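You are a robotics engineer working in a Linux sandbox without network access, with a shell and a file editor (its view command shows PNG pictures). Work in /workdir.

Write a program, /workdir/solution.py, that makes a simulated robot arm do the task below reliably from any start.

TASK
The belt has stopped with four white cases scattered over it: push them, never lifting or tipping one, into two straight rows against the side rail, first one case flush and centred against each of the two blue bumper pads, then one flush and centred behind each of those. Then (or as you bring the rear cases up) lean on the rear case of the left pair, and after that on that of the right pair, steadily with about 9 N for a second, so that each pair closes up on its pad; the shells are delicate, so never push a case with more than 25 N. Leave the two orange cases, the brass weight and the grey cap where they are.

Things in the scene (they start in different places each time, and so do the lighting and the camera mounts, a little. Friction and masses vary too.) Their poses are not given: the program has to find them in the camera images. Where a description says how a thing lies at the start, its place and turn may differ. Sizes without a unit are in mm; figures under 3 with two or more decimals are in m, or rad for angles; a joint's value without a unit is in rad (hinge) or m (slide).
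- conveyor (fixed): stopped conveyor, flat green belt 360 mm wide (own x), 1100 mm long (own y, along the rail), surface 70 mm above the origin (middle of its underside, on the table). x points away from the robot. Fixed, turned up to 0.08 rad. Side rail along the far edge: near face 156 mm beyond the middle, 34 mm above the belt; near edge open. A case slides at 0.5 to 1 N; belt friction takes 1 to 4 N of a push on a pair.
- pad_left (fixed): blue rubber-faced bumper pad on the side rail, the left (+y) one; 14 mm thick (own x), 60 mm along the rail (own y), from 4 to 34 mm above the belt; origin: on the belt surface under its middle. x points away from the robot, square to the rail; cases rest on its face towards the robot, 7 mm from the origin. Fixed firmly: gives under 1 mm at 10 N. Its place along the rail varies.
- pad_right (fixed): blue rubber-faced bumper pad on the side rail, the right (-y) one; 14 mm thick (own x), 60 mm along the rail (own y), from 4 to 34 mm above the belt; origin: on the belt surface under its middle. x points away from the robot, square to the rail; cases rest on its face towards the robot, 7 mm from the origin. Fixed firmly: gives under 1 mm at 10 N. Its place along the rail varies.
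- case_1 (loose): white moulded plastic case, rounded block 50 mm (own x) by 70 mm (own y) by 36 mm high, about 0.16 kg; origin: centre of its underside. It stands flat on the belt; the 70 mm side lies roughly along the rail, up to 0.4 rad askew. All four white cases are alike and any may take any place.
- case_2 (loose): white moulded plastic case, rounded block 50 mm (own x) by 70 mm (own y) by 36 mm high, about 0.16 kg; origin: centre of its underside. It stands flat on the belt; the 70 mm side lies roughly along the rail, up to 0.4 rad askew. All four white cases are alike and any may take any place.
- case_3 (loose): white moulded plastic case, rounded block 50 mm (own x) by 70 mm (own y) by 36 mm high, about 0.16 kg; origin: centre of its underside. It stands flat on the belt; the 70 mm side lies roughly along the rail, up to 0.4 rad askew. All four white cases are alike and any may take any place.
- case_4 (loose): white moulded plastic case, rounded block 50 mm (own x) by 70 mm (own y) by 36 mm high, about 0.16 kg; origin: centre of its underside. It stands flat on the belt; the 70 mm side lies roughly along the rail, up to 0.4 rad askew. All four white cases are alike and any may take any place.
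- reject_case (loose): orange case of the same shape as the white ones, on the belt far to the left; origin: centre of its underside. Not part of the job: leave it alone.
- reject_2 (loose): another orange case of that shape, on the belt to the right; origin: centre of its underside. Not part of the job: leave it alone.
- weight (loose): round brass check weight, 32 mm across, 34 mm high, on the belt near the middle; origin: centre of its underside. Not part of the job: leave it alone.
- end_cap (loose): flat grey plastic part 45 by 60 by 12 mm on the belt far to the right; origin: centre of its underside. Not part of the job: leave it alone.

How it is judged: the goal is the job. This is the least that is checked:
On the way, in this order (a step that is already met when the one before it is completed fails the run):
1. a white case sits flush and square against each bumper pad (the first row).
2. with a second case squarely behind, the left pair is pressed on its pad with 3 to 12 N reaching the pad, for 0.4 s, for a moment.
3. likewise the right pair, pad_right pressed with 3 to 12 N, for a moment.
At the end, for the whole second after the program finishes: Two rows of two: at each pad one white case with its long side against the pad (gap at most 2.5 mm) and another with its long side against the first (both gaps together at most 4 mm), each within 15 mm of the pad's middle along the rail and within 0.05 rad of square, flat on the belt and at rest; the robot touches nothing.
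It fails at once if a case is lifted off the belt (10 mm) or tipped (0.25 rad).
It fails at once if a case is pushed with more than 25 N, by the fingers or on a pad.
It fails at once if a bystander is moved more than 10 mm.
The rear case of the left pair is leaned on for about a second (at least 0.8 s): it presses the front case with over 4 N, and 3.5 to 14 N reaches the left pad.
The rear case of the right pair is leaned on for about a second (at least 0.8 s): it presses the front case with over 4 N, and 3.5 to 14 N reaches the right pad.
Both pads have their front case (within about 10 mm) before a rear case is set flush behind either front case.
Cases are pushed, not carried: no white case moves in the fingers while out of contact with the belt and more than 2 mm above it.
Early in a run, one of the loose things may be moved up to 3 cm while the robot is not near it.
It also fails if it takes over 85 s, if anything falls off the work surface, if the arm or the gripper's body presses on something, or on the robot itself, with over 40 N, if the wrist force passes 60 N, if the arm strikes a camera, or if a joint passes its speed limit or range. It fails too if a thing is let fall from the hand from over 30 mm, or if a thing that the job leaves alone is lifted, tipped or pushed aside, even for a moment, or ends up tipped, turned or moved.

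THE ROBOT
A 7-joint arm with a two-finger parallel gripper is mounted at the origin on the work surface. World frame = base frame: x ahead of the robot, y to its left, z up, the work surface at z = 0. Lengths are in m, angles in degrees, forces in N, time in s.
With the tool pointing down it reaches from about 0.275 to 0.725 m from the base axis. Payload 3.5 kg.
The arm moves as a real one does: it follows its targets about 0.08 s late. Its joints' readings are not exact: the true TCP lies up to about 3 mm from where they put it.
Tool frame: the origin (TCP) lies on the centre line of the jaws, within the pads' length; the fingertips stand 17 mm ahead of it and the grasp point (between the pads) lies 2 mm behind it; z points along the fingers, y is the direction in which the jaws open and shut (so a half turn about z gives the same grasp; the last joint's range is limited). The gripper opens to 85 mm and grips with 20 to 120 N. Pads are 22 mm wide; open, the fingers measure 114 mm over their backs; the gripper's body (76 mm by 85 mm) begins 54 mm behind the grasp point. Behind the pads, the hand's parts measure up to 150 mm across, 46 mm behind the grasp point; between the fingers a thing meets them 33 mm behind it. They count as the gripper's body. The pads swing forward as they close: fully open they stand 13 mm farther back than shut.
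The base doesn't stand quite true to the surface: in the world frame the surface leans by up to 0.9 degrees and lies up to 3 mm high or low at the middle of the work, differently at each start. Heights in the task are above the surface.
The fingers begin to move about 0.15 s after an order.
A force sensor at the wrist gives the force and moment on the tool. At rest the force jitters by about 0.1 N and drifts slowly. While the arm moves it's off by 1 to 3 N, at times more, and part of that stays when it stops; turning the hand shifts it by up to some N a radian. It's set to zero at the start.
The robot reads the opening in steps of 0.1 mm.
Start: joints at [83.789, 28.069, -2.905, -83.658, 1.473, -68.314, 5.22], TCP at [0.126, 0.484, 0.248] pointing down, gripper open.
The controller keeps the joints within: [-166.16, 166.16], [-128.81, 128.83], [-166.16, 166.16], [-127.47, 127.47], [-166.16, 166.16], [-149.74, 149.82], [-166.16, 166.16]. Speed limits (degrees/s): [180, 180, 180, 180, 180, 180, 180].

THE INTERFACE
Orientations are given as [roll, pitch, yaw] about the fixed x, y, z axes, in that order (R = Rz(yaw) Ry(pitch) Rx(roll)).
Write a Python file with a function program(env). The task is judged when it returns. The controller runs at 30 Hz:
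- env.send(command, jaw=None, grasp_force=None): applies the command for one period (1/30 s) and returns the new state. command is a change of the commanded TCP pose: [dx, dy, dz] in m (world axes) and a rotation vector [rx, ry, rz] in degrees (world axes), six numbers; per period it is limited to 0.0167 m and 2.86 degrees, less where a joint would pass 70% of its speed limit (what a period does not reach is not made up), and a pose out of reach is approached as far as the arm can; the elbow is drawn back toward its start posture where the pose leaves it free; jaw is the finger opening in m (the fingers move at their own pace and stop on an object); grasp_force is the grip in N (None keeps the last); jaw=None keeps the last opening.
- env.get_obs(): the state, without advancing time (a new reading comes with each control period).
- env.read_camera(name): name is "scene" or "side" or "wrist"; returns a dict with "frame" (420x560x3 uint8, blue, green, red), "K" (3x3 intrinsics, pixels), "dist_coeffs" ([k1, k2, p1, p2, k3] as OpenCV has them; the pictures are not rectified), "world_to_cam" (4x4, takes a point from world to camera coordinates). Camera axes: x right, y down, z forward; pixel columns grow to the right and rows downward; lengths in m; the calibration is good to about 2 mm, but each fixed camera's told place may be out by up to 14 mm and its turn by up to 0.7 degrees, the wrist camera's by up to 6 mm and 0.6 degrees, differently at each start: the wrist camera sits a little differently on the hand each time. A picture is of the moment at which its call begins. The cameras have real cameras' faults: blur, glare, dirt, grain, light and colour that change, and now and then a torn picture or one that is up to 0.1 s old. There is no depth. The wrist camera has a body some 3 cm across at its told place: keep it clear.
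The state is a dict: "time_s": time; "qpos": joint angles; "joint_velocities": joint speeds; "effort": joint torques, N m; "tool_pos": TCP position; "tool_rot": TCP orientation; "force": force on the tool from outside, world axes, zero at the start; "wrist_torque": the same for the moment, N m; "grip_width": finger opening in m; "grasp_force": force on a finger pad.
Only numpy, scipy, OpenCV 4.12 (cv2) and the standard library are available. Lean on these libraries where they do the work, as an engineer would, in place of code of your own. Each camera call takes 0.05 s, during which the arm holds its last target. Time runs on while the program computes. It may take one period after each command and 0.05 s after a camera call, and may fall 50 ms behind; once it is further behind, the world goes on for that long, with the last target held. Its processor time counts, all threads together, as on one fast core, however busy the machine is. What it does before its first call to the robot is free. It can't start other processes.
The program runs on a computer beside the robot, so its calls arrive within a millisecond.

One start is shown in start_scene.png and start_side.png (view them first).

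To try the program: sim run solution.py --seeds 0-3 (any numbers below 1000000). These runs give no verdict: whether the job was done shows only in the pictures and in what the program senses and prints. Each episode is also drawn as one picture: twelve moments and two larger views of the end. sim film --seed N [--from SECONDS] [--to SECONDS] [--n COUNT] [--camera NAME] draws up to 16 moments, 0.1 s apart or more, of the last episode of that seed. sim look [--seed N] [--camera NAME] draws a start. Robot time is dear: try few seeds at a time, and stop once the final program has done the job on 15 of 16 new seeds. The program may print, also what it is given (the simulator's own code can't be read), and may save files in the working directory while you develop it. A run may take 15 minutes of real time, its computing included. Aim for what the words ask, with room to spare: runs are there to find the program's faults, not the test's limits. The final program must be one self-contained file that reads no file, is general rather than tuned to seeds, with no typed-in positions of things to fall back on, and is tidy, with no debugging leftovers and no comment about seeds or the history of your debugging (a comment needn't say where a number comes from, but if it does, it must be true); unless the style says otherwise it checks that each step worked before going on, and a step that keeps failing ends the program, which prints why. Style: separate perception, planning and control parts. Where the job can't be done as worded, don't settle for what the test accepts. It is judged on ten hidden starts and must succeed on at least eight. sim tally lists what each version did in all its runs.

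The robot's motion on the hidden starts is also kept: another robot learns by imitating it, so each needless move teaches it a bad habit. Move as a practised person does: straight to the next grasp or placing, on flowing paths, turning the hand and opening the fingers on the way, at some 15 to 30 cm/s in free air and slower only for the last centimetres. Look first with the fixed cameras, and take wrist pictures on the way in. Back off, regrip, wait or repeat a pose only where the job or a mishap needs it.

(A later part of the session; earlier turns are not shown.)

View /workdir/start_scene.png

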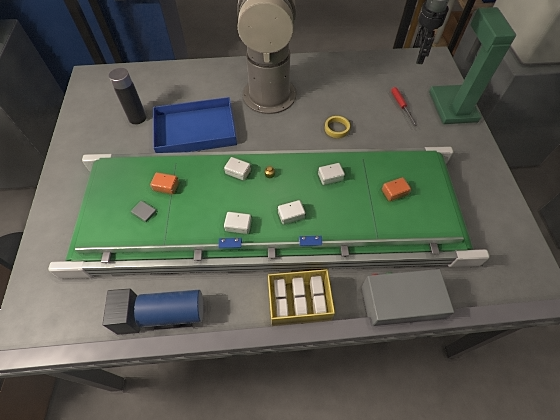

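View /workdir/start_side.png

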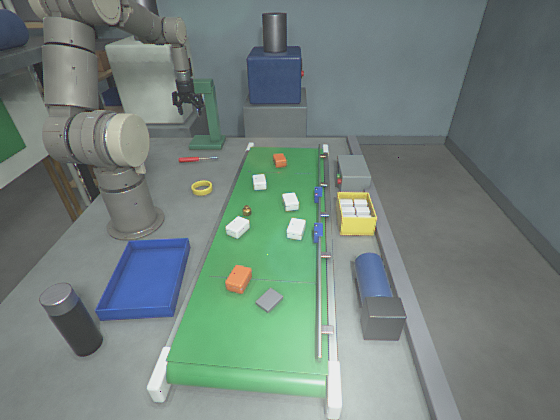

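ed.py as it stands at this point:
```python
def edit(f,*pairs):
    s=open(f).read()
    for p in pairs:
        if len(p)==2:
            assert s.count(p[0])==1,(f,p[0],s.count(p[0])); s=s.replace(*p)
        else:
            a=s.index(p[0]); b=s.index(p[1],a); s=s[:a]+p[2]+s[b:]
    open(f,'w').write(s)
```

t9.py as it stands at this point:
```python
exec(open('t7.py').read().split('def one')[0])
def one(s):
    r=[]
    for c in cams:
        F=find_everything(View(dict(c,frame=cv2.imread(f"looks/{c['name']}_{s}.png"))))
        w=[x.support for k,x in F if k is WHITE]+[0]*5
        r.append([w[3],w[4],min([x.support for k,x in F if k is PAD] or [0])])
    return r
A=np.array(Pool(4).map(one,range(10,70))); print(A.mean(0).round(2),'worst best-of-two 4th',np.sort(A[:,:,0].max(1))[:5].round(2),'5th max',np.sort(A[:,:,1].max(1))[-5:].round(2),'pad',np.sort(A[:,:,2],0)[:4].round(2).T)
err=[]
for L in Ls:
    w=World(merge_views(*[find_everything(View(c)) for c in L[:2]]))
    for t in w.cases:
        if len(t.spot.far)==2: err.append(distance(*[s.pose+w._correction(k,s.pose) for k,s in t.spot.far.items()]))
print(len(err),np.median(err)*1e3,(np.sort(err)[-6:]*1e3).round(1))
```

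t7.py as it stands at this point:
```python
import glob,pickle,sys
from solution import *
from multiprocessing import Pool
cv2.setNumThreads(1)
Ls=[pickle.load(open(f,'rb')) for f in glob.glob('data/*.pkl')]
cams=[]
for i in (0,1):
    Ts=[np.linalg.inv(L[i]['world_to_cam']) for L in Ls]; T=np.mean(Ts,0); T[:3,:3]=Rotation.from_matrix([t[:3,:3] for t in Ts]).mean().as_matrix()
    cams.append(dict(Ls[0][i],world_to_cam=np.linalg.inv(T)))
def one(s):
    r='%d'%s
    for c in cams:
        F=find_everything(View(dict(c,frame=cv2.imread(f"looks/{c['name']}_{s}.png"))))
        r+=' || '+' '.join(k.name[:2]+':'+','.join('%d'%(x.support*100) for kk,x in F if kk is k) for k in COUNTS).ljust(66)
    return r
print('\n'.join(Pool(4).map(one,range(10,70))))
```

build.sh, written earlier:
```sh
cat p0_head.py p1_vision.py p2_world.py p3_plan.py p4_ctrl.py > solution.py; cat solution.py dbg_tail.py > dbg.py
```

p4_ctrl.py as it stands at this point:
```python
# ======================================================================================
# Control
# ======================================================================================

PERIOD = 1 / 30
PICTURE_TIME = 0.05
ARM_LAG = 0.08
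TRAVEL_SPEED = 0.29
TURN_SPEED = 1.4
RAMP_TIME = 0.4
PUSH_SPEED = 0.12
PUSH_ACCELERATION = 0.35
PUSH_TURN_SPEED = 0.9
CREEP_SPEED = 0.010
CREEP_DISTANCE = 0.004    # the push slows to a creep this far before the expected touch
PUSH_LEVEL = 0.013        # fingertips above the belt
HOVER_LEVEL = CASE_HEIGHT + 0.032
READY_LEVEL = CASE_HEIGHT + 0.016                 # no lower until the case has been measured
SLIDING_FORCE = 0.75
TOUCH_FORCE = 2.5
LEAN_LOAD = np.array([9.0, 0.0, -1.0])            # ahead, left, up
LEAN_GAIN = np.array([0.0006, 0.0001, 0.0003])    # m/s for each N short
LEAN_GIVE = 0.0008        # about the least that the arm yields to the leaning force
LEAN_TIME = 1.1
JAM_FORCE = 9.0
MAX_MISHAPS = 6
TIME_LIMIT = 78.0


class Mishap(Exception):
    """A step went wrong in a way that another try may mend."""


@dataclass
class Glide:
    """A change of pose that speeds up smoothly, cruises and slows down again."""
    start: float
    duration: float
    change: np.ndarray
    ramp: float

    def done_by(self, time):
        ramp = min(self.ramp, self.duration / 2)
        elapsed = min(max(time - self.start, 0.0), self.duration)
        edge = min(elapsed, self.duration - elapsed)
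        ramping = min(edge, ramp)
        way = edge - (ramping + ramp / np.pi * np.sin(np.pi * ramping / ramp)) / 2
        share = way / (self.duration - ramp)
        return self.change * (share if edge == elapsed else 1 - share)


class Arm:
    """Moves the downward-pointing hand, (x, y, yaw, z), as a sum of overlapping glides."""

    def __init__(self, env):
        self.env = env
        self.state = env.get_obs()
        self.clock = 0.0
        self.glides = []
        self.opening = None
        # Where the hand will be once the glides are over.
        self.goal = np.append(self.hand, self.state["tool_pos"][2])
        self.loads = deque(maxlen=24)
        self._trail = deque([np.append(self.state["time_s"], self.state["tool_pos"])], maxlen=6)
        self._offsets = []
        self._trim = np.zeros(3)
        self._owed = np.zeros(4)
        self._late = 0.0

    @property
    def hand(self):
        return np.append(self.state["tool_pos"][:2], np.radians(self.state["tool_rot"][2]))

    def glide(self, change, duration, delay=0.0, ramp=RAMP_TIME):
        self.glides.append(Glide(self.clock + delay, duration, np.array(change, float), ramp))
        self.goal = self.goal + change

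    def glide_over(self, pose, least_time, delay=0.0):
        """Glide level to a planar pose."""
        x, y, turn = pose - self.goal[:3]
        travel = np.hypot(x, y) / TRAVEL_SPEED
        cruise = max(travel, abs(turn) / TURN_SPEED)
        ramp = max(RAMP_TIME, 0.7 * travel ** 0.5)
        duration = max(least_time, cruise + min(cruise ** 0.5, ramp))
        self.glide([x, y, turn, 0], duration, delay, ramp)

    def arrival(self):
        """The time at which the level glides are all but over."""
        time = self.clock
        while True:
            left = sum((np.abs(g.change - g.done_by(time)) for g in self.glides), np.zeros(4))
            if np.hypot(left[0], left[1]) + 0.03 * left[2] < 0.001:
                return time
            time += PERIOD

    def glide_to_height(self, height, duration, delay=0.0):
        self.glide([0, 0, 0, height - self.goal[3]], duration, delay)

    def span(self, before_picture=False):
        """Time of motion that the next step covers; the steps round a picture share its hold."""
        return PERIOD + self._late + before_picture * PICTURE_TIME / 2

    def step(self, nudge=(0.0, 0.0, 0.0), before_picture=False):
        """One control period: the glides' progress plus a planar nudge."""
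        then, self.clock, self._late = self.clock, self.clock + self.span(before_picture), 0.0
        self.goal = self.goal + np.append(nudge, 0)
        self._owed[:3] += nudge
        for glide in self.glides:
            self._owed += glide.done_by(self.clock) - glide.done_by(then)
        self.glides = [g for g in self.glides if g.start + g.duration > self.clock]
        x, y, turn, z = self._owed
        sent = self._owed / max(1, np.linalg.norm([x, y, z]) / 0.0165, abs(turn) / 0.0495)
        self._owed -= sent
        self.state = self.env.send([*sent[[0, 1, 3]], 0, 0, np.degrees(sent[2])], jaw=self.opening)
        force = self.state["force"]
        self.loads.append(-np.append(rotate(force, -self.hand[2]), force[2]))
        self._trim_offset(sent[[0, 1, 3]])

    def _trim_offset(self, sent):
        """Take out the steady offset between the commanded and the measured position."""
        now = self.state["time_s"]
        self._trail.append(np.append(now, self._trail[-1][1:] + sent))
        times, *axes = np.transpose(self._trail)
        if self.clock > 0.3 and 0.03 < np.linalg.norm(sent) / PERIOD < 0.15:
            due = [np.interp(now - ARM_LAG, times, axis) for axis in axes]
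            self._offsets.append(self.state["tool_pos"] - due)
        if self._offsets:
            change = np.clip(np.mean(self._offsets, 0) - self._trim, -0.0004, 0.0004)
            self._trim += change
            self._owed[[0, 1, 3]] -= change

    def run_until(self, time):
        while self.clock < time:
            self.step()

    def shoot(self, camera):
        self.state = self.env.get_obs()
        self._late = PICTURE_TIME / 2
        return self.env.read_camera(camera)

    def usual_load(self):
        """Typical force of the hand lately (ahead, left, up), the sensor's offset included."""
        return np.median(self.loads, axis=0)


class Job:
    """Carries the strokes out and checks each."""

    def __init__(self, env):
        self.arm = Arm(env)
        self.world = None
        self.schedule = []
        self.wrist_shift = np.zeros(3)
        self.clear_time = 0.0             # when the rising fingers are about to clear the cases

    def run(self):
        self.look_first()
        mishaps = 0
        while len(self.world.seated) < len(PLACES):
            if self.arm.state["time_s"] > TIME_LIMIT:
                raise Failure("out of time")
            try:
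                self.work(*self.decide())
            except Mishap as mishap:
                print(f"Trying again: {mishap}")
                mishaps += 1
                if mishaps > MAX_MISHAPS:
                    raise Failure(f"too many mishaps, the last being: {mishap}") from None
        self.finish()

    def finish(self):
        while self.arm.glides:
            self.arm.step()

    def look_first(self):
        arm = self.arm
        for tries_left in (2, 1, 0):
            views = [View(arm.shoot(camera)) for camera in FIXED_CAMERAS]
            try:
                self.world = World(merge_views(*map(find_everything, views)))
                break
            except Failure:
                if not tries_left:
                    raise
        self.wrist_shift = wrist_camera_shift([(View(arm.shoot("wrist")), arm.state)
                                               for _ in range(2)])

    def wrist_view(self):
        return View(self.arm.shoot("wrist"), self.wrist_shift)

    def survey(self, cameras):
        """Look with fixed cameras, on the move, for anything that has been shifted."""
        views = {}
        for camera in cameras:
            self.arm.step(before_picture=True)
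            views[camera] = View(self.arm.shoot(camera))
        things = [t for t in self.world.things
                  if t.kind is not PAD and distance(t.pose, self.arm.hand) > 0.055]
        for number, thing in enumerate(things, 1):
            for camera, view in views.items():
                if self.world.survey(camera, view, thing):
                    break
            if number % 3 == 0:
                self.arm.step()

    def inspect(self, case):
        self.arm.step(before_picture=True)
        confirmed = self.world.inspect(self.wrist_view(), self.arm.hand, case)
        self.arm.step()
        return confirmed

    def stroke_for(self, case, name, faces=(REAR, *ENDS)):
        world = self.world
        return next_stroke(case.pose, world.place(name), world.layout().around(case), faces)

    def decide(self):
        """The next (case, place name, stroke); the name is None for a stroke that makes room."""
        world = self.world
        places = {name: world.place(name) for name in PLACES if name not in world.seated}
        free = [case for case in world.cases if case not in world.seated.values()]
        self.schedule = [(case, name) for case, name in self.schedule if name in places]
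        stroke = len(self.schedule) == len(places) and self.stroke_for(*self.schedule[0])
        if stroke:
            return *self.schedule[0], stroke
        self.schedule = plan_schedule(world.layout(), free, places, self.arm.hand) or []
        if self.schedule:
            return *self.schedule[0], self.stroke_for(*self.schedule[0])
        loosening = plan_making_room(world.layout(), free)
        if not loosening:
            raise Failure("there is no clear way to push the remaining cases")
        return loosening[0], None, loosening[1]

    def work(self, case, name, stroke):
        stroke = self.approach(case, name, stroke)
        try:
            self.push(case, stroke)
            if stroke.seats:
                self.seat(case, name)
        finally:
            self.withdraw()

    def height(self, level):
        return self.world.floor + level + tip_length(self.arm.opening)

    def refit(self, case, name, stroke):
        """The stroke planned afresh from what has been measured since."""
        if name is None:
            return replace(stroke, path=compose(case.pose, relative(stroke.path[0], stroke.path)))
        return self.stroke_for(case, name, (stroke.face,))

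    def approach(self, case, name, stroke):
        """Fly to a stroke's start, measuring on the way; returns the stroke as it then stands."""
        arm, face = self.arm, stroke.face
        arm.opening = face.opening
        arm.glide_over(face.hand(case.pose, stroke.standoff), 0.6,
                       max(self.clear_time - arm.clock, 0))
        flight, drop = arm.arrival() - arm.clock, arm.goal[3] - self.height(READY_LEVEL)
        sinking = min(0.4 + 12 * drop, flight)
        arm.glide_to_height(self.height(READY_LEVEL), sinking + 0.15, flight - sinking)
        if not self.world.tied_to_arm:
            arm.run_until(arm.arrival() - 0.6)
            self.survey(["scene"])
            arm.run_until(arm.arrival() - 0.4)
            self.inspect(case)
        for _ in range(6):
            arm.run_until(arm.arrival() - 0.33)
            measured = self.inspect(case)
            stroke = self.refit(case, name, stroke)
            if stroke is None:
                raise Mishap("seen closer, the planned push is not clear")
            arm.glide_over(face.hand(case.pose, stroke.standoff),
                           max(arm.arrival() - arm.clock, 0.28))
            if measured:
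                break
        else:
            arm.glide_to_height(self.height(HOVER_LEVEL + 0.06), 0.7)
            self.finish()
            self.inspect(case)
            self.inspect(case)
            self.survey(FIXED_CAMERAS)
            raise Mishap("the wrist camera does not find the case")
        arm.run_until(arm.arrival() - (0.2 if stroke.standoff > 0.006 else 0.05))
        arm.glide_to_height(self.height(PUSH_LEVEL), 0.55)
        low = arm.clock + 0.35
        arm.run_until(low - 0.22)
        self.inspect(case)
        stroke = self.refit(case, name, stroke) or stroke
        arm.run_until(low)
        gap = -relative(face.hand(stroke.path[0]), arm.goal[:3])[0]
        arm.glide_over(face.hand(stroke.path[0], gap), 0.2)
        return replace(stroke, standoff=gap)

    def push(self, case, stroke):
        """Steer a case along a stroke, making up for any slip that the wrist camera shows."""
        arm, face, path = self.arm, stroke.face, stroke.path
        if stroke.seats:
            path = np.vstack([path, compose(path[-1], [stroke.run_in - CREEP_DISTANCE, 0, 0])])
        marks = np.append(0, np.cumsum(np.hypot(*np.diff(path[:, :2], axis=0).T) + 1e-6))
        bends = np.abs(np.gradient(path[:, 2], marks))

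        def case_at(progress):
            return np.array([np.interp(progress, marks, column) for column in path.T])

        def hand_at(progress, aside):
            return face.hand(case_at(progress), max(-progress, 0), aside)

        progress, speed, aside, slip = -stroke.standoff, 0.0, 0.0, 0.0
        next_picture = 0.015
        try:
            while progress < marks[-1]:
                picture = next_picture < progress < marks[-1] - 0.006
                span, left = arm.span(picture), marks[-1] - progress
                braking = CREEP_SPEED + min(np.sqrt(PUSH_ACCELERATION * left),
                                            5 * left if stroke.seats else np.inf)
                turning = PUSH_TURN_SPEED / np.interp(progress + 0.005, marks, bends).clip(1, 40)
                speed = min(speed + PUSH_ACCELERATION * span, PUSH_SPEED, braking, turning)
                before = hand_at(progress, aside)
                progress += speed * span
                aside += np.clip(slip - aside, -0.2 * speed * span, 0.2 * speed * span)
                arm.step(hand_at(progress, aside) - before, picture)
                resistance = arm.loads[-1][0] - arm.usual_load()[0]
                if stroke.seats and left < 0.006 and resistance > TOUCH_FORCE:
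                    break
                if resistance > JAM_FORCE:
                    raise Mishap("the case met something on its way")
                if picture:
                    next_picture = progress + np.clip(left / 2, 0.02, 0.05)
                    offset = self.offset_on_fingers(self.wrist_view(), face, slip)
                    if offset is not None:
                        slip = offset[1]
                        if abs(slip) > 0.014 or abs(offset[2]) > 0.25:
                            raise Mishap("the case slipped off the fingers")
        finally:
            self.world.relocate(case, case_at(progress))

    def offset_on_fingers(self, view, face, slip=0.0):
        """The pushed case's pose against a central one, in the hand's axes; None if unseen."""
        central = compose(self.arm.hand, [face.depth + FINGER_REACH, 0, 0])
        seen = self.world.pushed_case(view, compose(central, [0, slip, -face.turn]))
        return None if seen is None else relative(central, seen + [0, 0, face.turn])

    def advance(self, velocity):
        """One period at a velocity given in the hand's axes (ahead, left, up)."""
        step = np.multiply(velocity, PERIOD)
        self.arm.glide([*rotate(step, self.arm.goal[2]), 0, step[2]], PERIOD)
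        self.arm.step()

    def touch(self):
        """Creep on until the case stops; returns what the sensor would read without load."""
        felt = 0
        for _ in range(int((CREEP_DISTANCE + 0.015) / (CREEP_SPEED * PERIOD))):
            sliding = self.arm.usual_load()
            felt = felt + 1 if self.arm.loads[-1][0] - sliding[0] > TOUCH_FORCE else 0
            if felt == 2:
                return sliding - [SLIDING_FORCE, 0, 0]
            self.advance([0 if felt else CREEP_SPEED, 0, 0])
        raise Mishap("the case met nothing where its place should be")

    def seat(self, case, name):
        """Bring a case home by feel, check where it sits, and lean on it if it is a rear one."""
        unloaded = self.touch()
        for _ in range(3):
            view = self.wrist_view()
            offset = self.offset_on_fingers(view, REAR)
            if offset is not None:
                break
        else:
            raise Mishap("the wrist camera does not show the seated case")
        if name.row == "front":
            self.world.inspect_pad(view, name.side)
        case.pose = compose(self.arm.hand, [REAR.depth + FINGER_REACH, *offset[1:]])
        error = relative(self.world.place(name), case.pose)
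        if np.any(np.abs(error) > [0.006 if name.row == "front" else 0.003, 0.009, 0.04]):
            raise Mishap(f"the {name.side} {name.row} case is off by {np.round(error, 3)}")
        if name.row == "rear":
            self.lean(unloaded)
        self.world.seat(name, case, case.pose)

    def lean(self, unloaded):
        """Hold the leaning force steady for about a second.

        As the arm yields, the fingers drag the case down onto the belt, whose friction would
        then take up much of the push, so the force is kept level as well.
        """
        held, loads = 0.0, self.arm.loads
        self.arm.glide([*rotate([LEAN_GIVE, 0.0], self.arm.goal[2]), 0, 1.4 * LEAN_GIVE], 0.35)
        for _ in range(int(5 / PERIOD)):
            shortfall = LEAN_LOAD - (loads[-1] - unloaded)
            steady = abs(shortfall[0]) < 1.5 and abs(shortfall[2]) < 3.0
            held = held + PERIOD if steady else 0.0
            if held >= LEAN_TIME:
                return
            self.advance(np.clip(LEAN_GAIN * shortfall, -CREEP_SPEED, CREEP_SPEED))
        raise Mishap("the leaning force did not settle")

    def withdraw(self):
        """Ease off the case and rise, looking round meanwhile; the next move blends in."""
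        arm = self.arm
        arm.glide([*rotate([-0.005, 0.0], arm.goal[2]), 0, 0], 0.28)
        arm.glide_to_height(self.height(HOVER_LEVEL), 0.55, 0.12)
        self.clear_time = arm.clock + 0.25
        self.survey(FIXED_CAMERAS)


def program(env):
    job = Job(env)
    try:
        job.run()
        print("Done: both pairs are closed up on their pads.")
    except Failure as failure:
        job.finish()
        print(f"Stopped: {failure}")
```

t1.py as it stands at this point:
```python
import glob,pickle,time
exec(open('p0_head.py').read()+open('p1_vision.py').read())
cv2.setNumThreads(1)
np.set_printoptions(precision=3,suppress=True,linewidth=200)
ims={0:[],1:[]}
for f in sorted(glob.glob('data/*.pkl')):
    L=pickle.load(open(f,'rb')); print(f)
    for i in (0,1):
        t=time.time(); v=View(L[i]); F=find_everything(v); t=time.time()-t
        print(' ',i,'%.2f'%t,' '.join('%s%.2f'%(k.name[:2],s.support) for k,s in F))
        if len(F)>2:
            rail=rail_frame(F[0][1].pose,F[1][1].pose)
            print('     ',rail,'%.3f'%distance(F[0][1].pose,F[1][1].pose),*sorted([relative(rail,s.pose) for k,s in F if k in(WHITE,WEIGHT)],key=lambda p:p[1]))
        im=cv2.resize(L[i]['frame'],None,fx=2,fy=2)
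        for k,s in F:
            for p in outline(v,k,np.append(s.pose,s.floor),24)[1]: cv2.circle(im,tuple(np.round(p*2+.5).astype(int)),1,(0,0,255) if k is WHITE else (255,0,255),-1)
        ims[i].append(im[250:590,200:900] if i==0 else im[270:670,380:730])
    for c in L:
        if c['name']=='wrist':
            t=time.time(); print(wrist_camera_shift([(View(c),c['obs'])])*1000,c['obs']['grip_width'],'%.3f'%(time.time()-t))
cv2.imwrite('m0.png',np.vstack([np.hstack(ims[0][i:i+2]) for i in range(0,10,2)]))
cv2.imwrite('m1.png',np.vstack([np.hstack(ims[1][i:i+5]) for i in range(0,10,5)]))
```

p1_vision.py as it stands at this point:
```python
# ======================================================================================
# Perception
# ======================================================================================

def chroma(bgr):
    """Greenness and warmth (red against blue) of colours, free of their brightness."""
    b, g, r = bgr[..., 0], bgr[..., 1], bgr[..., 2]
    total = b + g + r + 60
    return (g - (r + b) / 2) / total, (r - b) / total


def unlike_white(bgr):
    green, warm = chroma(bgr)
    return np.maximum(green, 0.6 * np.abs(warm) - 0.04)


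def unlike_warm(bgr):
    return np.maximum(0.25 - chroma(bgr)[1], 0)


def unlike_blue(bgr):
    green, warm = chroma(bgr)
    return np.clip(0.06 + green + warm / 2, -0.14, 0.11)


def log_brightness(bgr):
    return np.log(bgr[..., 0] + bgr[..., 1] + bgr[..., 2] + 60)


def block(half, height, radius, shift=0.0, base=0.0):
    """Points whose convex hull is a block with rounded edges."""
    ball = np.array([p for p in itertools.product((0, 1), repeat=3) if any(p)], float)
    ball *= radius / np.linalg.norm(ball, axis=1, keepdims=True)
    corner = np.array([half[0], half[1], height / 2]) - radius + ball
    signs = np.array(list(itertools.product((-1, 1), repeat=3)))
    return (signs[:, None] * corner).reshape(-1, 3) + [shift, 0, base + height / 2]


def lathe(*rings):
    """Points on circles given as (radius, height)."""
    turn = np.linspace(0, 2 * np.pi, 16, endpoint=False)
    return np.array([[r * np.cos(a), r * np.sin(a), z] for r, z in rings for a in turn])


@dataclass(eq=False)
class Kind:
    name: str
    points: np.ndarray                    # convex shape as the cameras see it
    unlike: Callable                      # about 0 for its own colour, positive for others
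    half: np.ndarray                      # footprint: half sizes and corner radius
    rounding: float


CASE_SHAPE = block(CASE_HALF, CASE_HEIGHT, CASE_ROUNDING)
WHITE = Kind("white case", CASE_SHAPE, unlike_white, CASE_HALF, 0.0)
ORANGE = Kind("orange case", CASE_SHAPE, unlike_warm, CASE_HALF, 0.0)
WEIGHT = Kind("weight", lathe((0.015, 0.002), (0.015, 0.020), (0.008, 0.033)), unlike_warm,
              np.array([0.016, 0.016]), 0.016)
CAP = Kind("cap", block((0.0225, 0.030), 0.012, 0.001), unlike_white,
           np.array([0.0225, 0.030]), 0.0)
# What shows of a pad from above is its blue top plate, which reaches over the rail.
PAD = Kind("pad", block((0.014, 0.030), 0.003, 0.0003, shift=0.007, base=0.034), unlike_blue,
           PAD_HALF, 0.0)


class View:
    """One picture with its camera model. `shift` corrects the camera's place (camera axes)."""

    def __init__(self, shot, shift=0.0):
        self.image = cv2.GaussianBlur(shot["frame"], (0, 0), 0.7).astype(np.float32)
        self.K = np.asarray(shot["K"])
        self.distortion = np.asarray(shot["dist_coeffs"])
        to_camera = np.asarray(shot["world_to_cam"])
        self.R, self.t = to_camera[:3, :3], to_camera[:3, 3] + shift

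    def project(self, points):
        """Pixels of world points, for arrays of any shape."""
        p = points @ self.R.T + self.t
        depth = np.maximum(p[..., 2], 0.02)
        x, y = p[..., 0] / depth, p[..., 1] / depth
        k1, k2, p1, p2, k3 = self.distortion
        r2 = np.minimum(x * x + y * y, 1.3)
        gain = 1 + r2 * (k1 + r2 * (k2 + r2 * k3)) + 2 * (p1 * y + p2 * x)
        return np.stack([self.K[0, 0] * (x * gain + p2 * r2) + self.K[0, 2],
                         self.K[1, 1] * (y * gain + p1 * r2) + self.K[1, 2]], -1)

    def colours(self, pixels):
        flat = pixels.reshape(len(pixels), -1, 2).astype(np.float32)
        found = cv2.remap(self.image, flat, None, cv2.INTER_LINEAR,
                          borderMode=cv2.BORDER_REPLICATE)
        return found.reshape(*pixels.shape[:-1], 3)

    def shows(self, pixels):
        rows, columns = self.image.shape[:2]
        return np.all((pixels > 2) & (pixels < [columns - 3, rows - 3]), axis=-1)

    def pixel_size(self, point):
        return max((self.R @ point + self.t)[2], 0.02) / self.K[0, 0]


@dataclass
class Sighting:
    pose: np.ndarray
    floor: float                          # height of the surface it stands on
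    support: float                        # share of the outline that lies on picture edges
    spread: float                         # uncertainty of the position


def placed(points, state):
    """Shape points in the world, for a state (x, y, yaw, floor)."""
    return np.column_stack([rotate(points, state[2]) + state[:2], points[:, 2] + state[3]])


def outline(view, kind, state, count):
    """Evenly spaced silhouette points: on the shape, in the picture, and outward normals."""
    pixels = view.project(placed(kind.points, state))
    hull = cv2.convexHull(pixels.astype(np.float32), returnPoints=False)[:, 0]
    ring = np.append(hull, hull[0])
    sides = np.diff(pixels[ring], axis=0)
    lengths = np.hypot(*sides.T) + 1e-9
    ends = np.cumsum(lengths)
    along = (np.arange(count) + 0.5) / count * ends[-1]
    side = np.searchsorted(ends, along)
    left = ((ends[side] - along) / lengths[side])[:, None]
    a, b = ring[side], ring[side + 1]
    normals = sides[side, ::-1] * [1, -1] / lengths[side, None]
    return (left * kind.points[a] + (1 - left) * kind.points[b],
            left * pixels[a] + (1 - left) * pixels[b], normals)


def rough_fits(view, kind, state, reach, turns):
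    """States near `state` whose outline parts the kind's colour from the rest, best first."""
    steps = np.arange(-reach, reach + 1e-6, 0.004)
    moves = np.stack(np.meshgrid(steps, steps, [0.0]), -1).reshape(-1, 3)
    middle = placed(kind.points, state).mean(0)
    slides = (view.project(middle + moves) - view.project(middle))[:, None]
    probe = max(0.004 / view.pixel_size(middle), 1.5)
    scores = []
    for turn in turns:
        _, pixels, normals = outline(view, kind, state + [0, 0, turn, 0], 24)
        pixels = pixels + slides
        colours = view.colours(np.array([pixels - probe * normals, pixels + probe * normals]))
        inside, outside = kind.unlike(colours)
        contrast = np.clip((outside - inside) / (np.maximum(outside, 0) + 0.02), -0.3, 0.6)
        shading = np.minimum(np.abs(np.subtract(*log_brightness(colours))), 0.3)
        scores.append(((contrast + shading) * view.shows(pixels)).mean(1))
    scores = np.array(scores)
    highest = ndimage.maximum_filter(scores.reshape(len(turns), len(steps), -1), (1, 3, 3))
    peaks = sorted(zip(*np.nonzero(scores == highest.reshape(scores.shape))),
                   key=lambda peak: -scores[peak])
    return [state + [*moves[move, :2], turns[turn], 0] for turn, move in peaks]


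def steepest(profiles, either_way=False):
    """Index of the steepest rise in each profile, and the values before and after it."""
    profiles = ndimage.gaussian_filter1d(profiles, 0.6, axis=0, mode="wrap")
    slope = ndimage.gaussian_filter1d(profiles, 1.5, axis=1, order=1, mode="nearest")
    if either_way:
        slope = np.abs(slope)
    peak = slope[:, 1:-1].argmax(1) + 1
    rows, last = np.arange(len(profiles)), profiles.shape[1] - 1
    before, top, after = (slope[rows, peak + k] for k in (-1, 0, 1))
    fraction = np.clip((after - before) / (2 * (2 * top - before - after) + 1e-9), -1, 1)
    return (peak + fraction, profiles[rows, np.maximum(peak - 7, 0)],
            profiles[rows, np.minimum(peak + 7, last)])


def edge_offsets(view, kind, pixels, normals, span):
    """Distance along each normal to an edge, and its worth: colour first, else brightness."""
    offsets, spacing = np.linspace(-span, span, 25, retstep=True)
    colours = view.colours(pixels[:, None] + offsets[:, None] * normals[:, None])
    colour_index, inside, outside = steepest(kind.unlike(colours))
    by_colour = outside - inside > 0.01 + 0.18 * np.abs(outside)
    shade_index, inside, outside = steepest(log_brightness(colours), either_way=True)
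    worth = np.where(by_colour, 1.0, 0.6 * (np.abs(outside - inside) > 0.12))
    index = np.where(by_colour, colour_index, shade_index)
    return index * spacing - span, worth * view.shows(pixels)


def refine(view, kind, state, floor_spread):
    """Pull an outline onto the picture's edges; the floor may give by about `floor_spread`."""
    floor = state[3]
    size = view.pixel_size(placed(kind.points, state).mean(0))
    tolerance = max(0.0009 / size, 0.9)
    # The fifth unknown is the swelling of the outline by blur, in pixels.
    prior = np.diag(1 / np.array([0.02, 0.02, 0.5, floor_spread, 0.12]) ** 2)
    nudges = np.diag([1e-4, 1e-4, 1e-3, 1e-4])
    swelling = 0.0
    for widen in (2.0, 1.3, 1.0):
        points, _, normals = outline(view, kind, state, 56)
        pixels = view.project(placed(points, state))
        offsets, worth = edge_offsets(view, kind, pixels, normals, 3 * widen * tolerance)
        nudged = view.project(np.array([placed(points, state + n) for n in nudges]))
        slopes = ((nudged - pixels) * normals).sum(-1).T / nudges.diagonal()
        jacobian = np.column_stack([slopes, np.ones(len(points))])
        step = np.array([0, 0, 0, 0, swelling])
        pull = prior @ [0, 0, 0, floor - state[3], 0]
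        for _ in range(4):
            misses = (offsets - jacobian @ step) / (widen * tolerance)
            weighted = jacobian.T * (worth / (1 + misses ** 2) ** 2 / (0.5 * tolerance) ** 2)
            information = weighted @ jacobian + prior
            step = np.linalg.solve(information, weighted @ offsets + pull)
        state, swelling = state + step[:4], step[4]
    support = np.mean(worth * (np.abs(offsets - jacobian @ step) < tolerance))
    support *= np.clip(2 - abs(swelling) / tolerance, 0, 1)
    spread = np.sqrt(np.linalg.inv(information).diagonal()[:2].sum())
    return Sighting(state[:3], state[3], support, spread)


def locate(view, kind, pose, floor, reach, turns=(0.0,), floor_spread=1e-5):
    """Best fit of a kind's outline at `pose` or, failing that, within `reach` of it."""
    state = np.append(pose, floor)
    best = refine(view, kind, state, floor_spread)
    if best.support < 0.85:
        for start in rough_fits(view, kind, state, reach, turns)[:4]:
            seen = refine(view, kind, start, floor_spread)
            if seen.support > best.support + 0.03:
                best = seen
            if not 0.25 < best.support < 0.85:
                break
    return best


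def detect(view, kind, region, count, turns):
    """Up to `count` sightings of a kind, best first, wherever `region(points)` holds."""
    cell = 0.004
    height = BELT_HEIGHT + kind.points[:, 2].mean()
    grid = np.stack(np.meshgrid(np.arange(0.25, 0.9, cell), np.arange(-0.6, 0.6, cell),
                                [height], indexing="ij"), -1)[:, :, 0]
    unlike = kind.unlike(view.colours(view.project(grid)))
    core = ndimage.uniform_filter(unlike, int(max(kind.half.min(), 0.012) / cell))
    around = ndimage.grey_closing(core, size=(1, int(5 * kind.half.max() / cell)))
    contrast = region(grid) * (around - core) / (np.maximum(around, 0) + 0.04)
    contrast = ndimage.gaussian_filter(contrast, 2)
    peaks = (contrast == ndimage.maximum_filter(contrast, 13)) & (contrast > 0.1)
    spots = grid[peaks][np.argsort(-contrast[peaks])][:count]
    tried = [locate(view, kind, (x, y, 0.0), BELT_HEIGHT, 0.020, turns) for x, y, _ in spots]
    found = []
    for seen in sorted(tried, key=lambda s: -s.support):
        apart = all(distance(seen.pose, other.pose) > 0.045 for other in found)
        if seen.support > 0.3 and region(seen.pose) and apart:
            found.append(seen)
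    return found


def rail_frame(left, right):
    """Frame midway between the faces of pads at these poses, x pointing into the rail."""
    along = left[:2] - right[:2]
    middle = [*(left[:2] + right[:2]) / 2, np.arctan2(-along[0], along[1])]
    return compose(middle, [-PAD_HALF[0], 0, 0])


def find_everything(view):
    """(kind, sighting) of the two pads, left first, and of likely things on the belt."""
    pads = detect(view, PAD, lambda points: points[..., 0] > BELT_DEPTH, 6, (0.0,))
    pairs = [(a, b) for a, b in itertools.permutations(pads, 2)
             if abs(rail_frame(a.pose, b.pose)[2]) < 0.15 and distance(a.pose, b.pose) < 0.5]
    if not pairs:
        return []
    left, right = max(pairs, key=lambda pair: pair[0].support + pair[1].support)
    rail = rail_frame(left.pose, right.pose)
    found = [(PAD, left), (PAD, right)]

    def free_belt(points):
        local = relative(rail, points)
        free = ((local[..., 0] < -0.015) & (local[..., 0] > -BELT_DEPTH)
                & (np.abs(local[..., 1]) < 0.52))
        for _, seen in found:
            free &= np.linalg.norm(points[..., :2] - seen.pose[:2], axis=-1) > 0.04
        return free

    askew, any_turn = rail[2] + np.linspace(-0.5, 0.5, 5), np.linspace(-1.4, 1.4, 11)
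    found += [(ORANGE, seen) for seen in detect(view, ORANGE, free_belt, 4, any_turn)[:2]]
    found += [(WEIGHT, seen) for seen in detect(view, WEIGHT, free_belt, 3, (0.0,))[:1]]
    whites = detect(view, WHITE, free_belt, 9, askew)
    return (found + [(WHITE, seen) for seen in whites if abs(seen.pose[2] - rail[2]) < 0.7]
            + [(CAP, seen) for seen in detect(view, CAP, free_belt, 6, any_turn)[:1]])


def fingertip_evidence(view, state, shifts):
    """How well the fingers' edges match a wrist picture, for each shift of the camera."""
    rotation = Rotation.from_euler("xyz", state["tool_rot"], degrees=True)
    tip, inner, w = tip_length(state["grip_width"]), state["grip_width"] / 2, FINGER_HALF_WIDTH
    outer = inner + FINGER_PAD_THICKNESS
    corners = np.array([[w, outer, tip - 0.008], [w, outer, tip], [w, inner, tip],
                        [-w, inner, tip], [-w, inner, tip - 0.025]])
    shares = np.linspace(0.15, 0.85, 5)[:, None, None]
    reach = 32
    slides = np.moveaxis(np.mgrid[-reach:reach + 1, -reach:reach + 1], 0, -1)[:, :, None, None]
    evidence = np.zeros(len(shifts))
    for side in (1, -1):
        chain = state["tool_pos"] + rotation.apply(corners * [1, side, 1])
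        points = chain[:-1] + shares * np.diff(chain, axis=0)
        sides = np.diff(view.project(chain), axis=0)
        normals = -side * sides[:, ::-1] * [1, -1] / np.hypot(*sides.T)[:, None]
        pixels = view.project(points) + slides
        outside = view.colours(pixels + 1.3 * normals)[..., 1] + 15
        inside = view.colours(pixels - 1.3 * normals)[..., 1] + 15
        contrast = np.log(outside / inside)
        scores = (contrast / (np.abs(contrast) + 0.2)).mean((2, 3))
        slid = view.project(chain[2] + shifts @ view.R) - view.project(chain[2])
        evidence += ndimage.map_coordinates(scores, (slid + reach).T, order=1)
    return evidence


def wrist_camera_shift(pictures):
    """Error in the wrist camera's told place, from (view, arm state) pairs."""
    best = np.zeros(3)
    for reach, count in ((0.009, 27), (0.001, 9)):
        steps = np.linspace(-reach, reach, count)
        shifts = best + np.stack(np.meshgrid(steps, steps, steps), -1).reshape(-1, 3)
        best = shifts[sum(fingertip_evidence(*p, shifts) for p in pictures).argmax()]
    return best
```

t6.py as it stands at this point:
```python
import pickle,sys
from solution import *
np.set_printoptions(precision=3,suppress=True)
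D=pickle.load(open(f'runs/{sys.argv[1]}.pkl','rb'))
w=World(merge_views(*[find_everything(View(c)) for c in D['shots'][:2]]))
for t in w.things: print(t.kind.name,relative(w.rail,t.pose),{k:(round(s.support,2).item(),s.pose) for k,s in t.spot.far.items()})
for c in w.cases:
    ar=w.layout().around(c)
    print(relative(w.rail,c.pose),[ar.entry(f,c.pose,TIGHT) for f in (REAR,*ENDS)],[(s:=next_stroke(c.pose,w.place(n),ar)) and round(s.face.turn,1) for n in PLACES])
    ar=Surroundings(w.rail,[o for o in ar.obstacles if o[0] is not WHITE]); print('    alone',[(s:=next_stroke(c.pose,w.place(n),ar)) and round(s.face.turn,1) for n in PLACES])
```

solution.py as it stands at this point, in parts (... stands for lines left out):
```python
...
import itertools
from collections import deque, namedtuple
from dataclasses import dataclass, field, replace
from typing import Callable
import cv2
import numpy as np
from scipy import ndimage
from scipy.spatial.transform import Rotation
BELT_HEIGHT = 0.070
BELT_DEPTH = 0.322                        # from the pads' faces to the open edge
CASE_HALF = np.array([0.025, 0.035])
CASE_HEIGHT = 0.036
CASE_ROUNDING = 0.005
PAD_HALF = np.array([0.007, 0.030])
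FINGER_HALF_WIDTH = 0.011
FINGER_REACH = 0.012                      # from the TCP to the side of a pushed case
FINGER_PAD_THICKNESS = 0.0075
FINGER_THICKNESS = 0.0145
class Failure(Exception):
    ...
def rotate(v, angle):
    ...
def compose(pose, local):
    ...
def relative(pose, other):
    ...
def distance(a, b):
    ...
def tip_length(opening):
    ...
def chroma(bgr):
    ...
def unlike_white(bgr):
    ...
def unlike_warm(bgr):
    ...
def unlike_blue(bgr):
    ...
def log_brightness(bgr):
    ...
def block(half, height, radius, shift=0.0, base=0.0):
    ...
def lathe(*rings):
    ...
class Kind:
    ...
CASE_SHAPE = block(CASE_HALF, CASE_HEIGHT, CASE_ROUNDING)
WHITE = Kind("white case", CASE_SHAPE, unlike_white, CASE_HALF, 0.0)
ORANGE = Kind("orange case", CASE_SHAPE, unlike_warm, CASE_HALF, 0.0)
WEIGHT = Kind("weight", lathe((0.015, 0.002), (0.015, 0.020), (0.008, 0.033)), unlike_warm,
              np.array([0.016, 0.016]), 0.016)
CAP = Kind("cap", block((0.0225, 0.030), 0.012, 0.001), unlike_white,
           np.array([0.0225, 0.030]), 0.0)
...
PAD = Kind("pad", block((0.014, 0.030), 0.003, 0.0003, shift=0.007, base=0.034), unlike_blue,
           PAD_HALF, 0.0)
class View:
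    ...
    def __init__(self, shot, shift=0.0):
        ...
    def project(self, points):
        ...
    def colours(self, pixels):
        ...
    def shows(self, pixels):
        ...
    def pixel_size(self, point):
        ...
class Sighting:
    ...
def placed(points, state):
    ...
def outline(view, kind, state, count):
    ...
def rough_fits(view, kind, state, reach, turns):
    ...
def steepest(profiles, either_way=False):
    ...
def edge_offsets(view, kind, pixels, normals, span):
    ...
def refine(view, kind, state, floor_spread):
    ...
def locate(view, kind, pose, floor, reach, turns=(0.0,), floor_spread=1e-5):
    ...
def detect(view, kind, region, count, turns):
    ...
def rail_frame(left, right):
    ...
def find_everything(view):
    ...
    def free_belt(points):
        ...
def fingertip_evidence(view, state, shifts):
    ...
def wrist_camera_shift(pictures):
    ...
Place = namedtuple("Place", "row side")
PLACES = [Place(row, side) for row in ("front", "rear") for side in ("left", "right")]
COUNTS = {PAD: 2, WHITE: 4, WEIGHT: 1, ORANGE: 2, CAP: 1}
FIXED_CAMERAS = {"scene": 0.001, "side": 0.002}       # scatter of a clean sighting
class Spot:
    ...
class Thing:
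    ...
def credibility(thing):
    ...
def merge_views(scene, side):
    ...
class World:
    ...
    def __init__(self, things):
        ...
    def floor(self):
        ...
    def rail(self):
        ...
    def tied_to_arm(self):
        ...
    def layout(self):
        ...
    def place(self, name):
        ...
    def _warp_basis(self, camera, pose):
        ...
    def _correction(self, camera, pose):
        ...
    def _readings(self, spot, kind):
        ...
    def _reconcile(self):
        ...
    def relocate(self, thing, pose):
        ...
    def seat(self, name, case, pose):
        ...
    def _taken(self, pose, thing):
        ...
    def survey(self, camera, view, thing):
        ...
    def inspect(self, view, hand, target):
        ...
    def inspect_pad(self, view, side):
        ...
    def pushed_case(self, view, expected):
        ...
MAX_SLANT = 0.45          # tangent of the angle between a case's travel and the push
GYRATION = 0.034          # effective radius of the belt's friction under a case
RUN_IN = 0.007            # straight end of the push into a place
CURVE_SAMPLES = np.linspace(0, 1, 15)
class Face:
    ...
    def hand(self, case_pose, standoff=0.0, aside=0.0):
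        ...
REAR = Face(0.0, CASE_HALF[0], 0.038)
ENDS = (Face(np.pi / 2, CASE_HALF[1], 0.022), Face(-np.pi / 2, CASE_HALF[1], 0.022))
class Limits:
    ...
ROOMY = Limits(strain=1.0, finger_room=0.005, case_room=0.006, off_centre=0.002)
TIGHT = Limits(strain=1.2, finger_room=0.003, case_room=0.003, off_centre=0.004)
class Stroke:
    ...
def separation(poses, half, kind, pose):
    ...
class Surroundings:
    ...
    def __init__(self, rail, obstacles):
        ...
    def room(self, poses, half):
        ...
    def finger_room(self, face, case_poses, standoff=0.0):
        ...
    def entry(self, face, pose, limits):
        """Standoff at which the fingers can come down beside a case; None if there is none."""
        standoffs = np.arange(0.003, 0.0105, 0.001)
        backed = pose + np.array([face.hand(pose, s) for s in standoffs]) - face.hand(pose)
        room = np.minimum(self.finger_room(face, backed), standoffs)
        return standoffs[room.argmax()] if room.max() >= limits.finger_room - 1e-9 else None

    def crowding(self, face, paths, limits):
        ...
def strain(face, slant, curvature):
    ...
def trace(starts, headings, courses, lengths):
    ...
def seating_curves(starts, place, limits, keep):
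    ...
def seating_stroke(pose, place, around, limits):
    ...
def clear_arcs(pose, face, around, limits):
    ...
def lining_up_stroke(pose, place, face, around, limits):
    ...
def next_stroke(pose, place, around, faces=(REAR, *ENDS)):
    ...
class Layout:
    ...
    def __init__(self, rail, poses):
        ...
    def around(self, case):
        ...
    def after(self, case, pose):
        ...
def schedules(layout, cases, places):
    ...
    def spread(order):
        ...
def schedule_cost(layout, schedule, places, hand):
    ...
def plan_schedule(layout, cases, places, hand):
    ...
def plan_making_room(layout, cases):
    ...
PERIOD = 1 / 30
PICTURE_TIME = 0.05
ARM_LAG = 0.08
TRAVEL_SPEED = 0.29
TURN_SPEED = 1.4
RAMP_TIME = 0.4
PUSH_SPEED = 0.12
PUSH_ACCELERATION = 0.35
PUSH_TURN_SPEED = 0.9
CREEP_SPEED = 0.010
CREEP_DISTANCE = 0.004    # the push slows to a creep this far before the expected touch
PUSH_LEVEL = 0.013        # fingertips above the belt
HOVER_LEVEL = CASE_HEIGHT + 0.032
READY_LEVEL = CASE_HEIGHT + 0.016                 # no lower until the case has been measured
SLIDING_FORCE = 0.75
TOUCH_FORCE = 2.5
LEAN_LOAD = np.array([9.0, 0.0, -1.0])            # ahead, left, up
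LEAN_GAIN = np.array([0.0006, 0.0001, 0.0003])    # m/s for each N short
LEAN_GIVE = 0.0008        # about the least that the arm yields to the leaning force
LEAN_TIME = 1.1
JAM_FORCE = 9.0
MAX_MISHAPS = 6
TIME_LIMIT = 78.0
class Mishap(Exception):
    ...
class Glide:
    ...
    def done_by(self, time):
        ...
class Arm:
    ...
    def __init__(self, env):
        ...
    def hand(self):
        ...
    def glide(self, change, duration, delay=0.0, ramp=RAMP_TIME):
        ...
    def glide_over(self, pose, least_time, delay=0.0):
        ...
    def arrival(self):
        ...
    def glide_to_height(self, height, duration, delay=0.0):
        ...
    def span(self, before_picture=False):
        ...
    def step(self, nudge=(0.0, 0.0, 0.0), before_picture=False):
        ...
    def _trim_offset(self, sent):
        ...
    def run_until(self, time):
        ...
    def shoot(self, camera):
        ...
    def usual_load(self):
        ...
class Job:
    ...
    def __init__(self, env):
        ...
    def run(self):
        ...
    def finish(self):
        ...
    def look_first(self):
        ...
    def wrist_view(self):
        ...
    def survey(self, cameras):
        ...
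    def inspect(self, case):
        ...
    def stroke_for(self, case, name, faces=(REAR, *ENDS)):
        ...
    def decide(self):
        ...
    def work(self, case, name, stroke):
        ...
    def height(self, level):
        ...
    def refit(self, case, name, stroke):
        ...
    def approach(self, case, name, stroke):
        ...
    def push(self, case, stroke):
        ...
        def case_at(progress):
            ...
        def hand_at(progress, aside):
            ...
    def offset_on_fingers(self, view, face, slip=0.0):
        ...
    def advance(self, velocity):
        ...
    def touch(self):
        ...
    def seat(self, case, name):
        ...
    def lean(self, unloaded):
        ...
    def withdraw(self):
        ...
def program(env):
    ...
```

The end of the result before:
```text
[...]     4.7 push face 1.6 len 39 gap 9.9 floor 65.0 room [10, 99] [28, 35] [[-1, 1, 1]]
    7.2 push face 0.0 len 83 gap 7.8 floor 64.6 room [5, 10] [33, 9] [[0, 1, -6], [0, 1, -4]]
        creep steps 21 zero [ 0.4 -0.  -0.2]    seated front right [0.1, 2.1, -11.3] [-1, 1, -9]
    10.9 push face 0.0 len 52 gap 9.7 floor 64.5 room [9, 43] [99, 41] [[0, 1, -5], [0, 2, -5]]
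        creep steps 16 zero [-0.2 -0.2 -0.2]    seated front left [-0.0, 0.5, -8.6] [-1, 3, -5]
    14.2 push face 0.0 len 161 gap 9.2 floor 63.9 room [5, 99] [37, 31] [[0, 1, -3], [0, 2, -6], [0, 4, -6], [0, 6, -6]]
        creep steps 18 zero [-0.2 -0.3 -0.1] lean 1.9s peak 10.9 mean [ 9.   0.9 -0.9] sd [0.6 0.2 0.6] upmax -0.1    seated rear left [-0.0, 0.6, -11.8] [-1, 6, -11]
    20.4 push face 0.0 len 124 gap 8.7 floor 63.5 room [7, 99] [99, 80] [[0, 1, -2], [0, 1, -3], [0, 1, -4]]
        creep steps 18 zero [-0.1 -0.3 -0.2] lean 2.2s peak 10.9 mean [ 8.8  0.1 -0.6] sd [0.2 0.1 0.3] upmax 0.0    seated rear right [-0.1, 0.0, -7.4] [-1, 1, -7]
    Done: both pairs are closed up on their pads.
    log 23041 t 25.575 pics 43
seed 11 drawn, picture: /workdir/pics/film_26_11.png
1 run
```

```bash
cd /workdir; export OMP_NUM_THREADS=1; python3 - <<'E'
from ed import edit
edit('p4_ctrl.py',("LEAN_GIVE = 0.0008        # about the least that the arm yields to the leaning force\n","LEAN_GIVE = np.array([0.0005, 0.0, 0.0011])       # allowance for the arm's yielding\n"),
("[*rotate([LEAN_GIVE, 0.0], self.arm.goal[2]), 0, 1.4 * LEAN_GIVE]","[*rotate(LEAN_GIVE, self.arm.goal[2]), 0, LEAN_GIVE[2]]"),
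("abs(shortfall[0]) < 1.5","abs(shortfall[0]) < 1.8"),
("        arm.run_until(arm.arrival() - (0.2 if stroke.standoff > 0.006 else 0.05))\n","        # The narrower the entry, the less the descent overlaps the moves before and after it.\n        care = np.interp(stroke.standoff, [0.003, 0.009], [1.0, 0.0])\n        arm.run_until(arm.arrival() - 0.2 + 0.25 * care)\n"),
("""        low = arm.clock + 0.35
        arm.run_until(low - 0.22)
""","""        low = arm.clock + 0.36 + 0.08 * care
        arm.run_until(arm.clock + 0.13)
"""))
edit('p1_vision.py',
("    whites = detect(view, WHITE","def fingertip_ev",'''    greys = detect(view, WHITE, free_belt, 8, askew)
    found += [(WHITE, seen) for seen in greys if abs(seen.pose[2] - rail[2]) < 0.7]
    return found + [(CAP, seen) for seen in detect(view, CAP, beside_cases, 2, any_turn)[:1]]


'''),
("    def free_belt(points):","    askew,",'''    def free_belt(points):
        local = relative(rail, points)
        free = ((local[..., 0] < -0.015) & (local[..., 0] > -BELT_DEPTH)
                & (np.abs(local[..., 1]) < 0.52))
        for kind, seen in found:
            if kind is not WHITE or seen.support > 0.7:
                x, y = points[..., 0] - seen.pose[0], points[..., 1] - seen.pose[1]
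                free &= x * x + y * y > 0.04 ** 2
        return free

'''),("beside_cases","free_belt"),("    greys = detect","    whites = detect"),("seen in greys","seen in whites"))
E
sh build.sh; time python3 t9.py; python3 t7.py | grep -oP 'ca:\d*' | sort | uniq -c | tr '\n' ' '; cat > prof.py <<'E'
import pickle,cProfile,pstats
from solution import *
cv2.setNumThreads(1)
D=pickle.load(open('runs/49652.pkl','rb'))
cProfile.run("[find_everything(View(c)) for c in D['shots'][:2]]",'/tmp/p'); pstats.Stats('/tmp/p').sort_stats('cumtime').print_stats(16)
E
python3 prof.py | tail -22
sed 's/np.arange(0.003, 0.0105, 0.001)/np.array([0.003])/; s/room.max() >= limits.finger_room - 1e-9/room.max() >= 0.0029/' dbg.py > inj.py; sim run inj.py --seeds 9
```

```text
[[0.88 0.39 1.  ]
 [0.91 0.44 0.91]] worst best-of-two 4th [0.75 0.75 0.8  0.84 0.86] 5th max [0.57 0.61 0.65 0.66 0.66] pad [[0.93 0.95 0.96 0.96]
 [0.61 0.76 0.82 0.84]]
39 1.4867754433844247 [ 2.8  3.   3.2  3.4  3.6 18.9]
      7 ca:      70 ca:100       1 ca:77       1 ca:78       2 ca:80       1 ca:81       2 ca:83       1 ca:85       1 ca:87       1 ca:89       1 ca:91       1 ca:92       6 ca:94      10 ca:96      15 ca:98    Ordered by: cumulative time
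   List reduced from 188 to 16 due to restriction <16>

   ncalls  tottime  percall  cumtime  percall filename:lineno(function)
        1    0.000    0.000    0.547    0.547 {built-in method builtins.exec}
        1    0.000    0.000    0.547    0.547 <string>:1(<module>)
        2    0.003    0.002    0.543    0.272 /workdir/solution.py:317(find_everything)
       10    0.006    0.001    0.539    0.054 /workdir/solution.py:288(detect)
       45    0.001    0.000    0.435    0.010 /workdir/solution.py:274(locate)
      138    0.033    0.000    0.373    0.003 /workdir/solution.py:244(refine)
      414    0.018    0.000    0.161    0.000 /workdir/solution.py:232(edge_offsets)
      828    0.017    0.000    0.108    0.000 /workdir/solution.py:218(steepest)
      542    0.026    0.000    0.075    0.000 /workdir/solution.py:178(outline)
     1436    0.062    0.000    0.073    0.000 /workdir/solution.py:140(project)
       28    0.011    0.000    0.060    0.002 /workdir/solution.py:195(rough_fits)
     2778    0.011    0.000    0.060    0.000 /workdir/solution.py:173(placed)
     2867    0.023    0.000    0.041    0.000 /workdir/solution.py:35(rotate)


seed 9: ran (26.87 s, 0.5 s of it while the program computed)
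  peaks (forces smoothed over 0.04 s; joint_speed as a share of its limit): {'wrist_N': 11.47, 'joint_speed': 0.44}
  printed:
    shift [2.1, 3.0, -3.5] t 0.4583
    4.0 push face 0.0 len 51 gap 2.4 floor 68.2 room [0, 66] [99, 65] [[0, 0, 5], [0, 1, 2]]
        creep steps 11 zero [ 0.5  0.5 -0. ]    seated front left [-0.2, 0.6, -8.2] [0, 2, 0]
    7.6 push face -1.6 len 26 gap 2.6 floor 67.8 room [2, 69] [99, 68] [[1, 0, 0]]
      MOVED weight [-1.3, 3.9, 150.9] 8.3583
    10.4 push face 0.0 len 34 gap 2.9 floor 66.5 room [1, 99] [99, 99] [[0, 0, 1]]
        creep steps 12 zero [0.6 0.6 0.2]    seated front right [-0.2, -1.9, 9.3] [0, 0, 5]
      MOVED weight [1.4, -4.0, -242.2] 11.7917
    14.0 push face 0.0 len 146 gap 2.2 floor 66.9 room [-1, 84] [99, 81] [[0, 1, -2], [0, 1, 3], [0, 2, 1]]
        creep steps 17 zero [0.6 0.4 0.5] lean 2.0s peak 10.4 mean [ 9.2  0.4 -0.8] sd [0.5 0.1 1. ] upmax 0.4    seated rear left [-0.1, 0.8, 4.0] [0, 3, 5]
    20.6 push face 0.0 len 145 gap 1.4 floor 67.9 room [0, 62] [31, 36] [[0, 0, 1], [0, 0, 2], [0, 0, 0]]
        creep steps 17 zero [0.6 0.5 0.6] lean 1.9s peak 10.5 mean [ 9.1 -0.2 -0.7] sd [0.6 0.2 1. ] upmax 0.7    seated rear right [-0.1, 0.0, 2.7] [0, 0, 3]
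    Done: both pairs are closed up on their pads.
    log 79725 t 25.4917 pics 42
seed 9 drawn, picture: /workdir/pics/film_27_9.png
1 run

real	0m13.911s
user	0m37.295s
sys	0m0.714s
```

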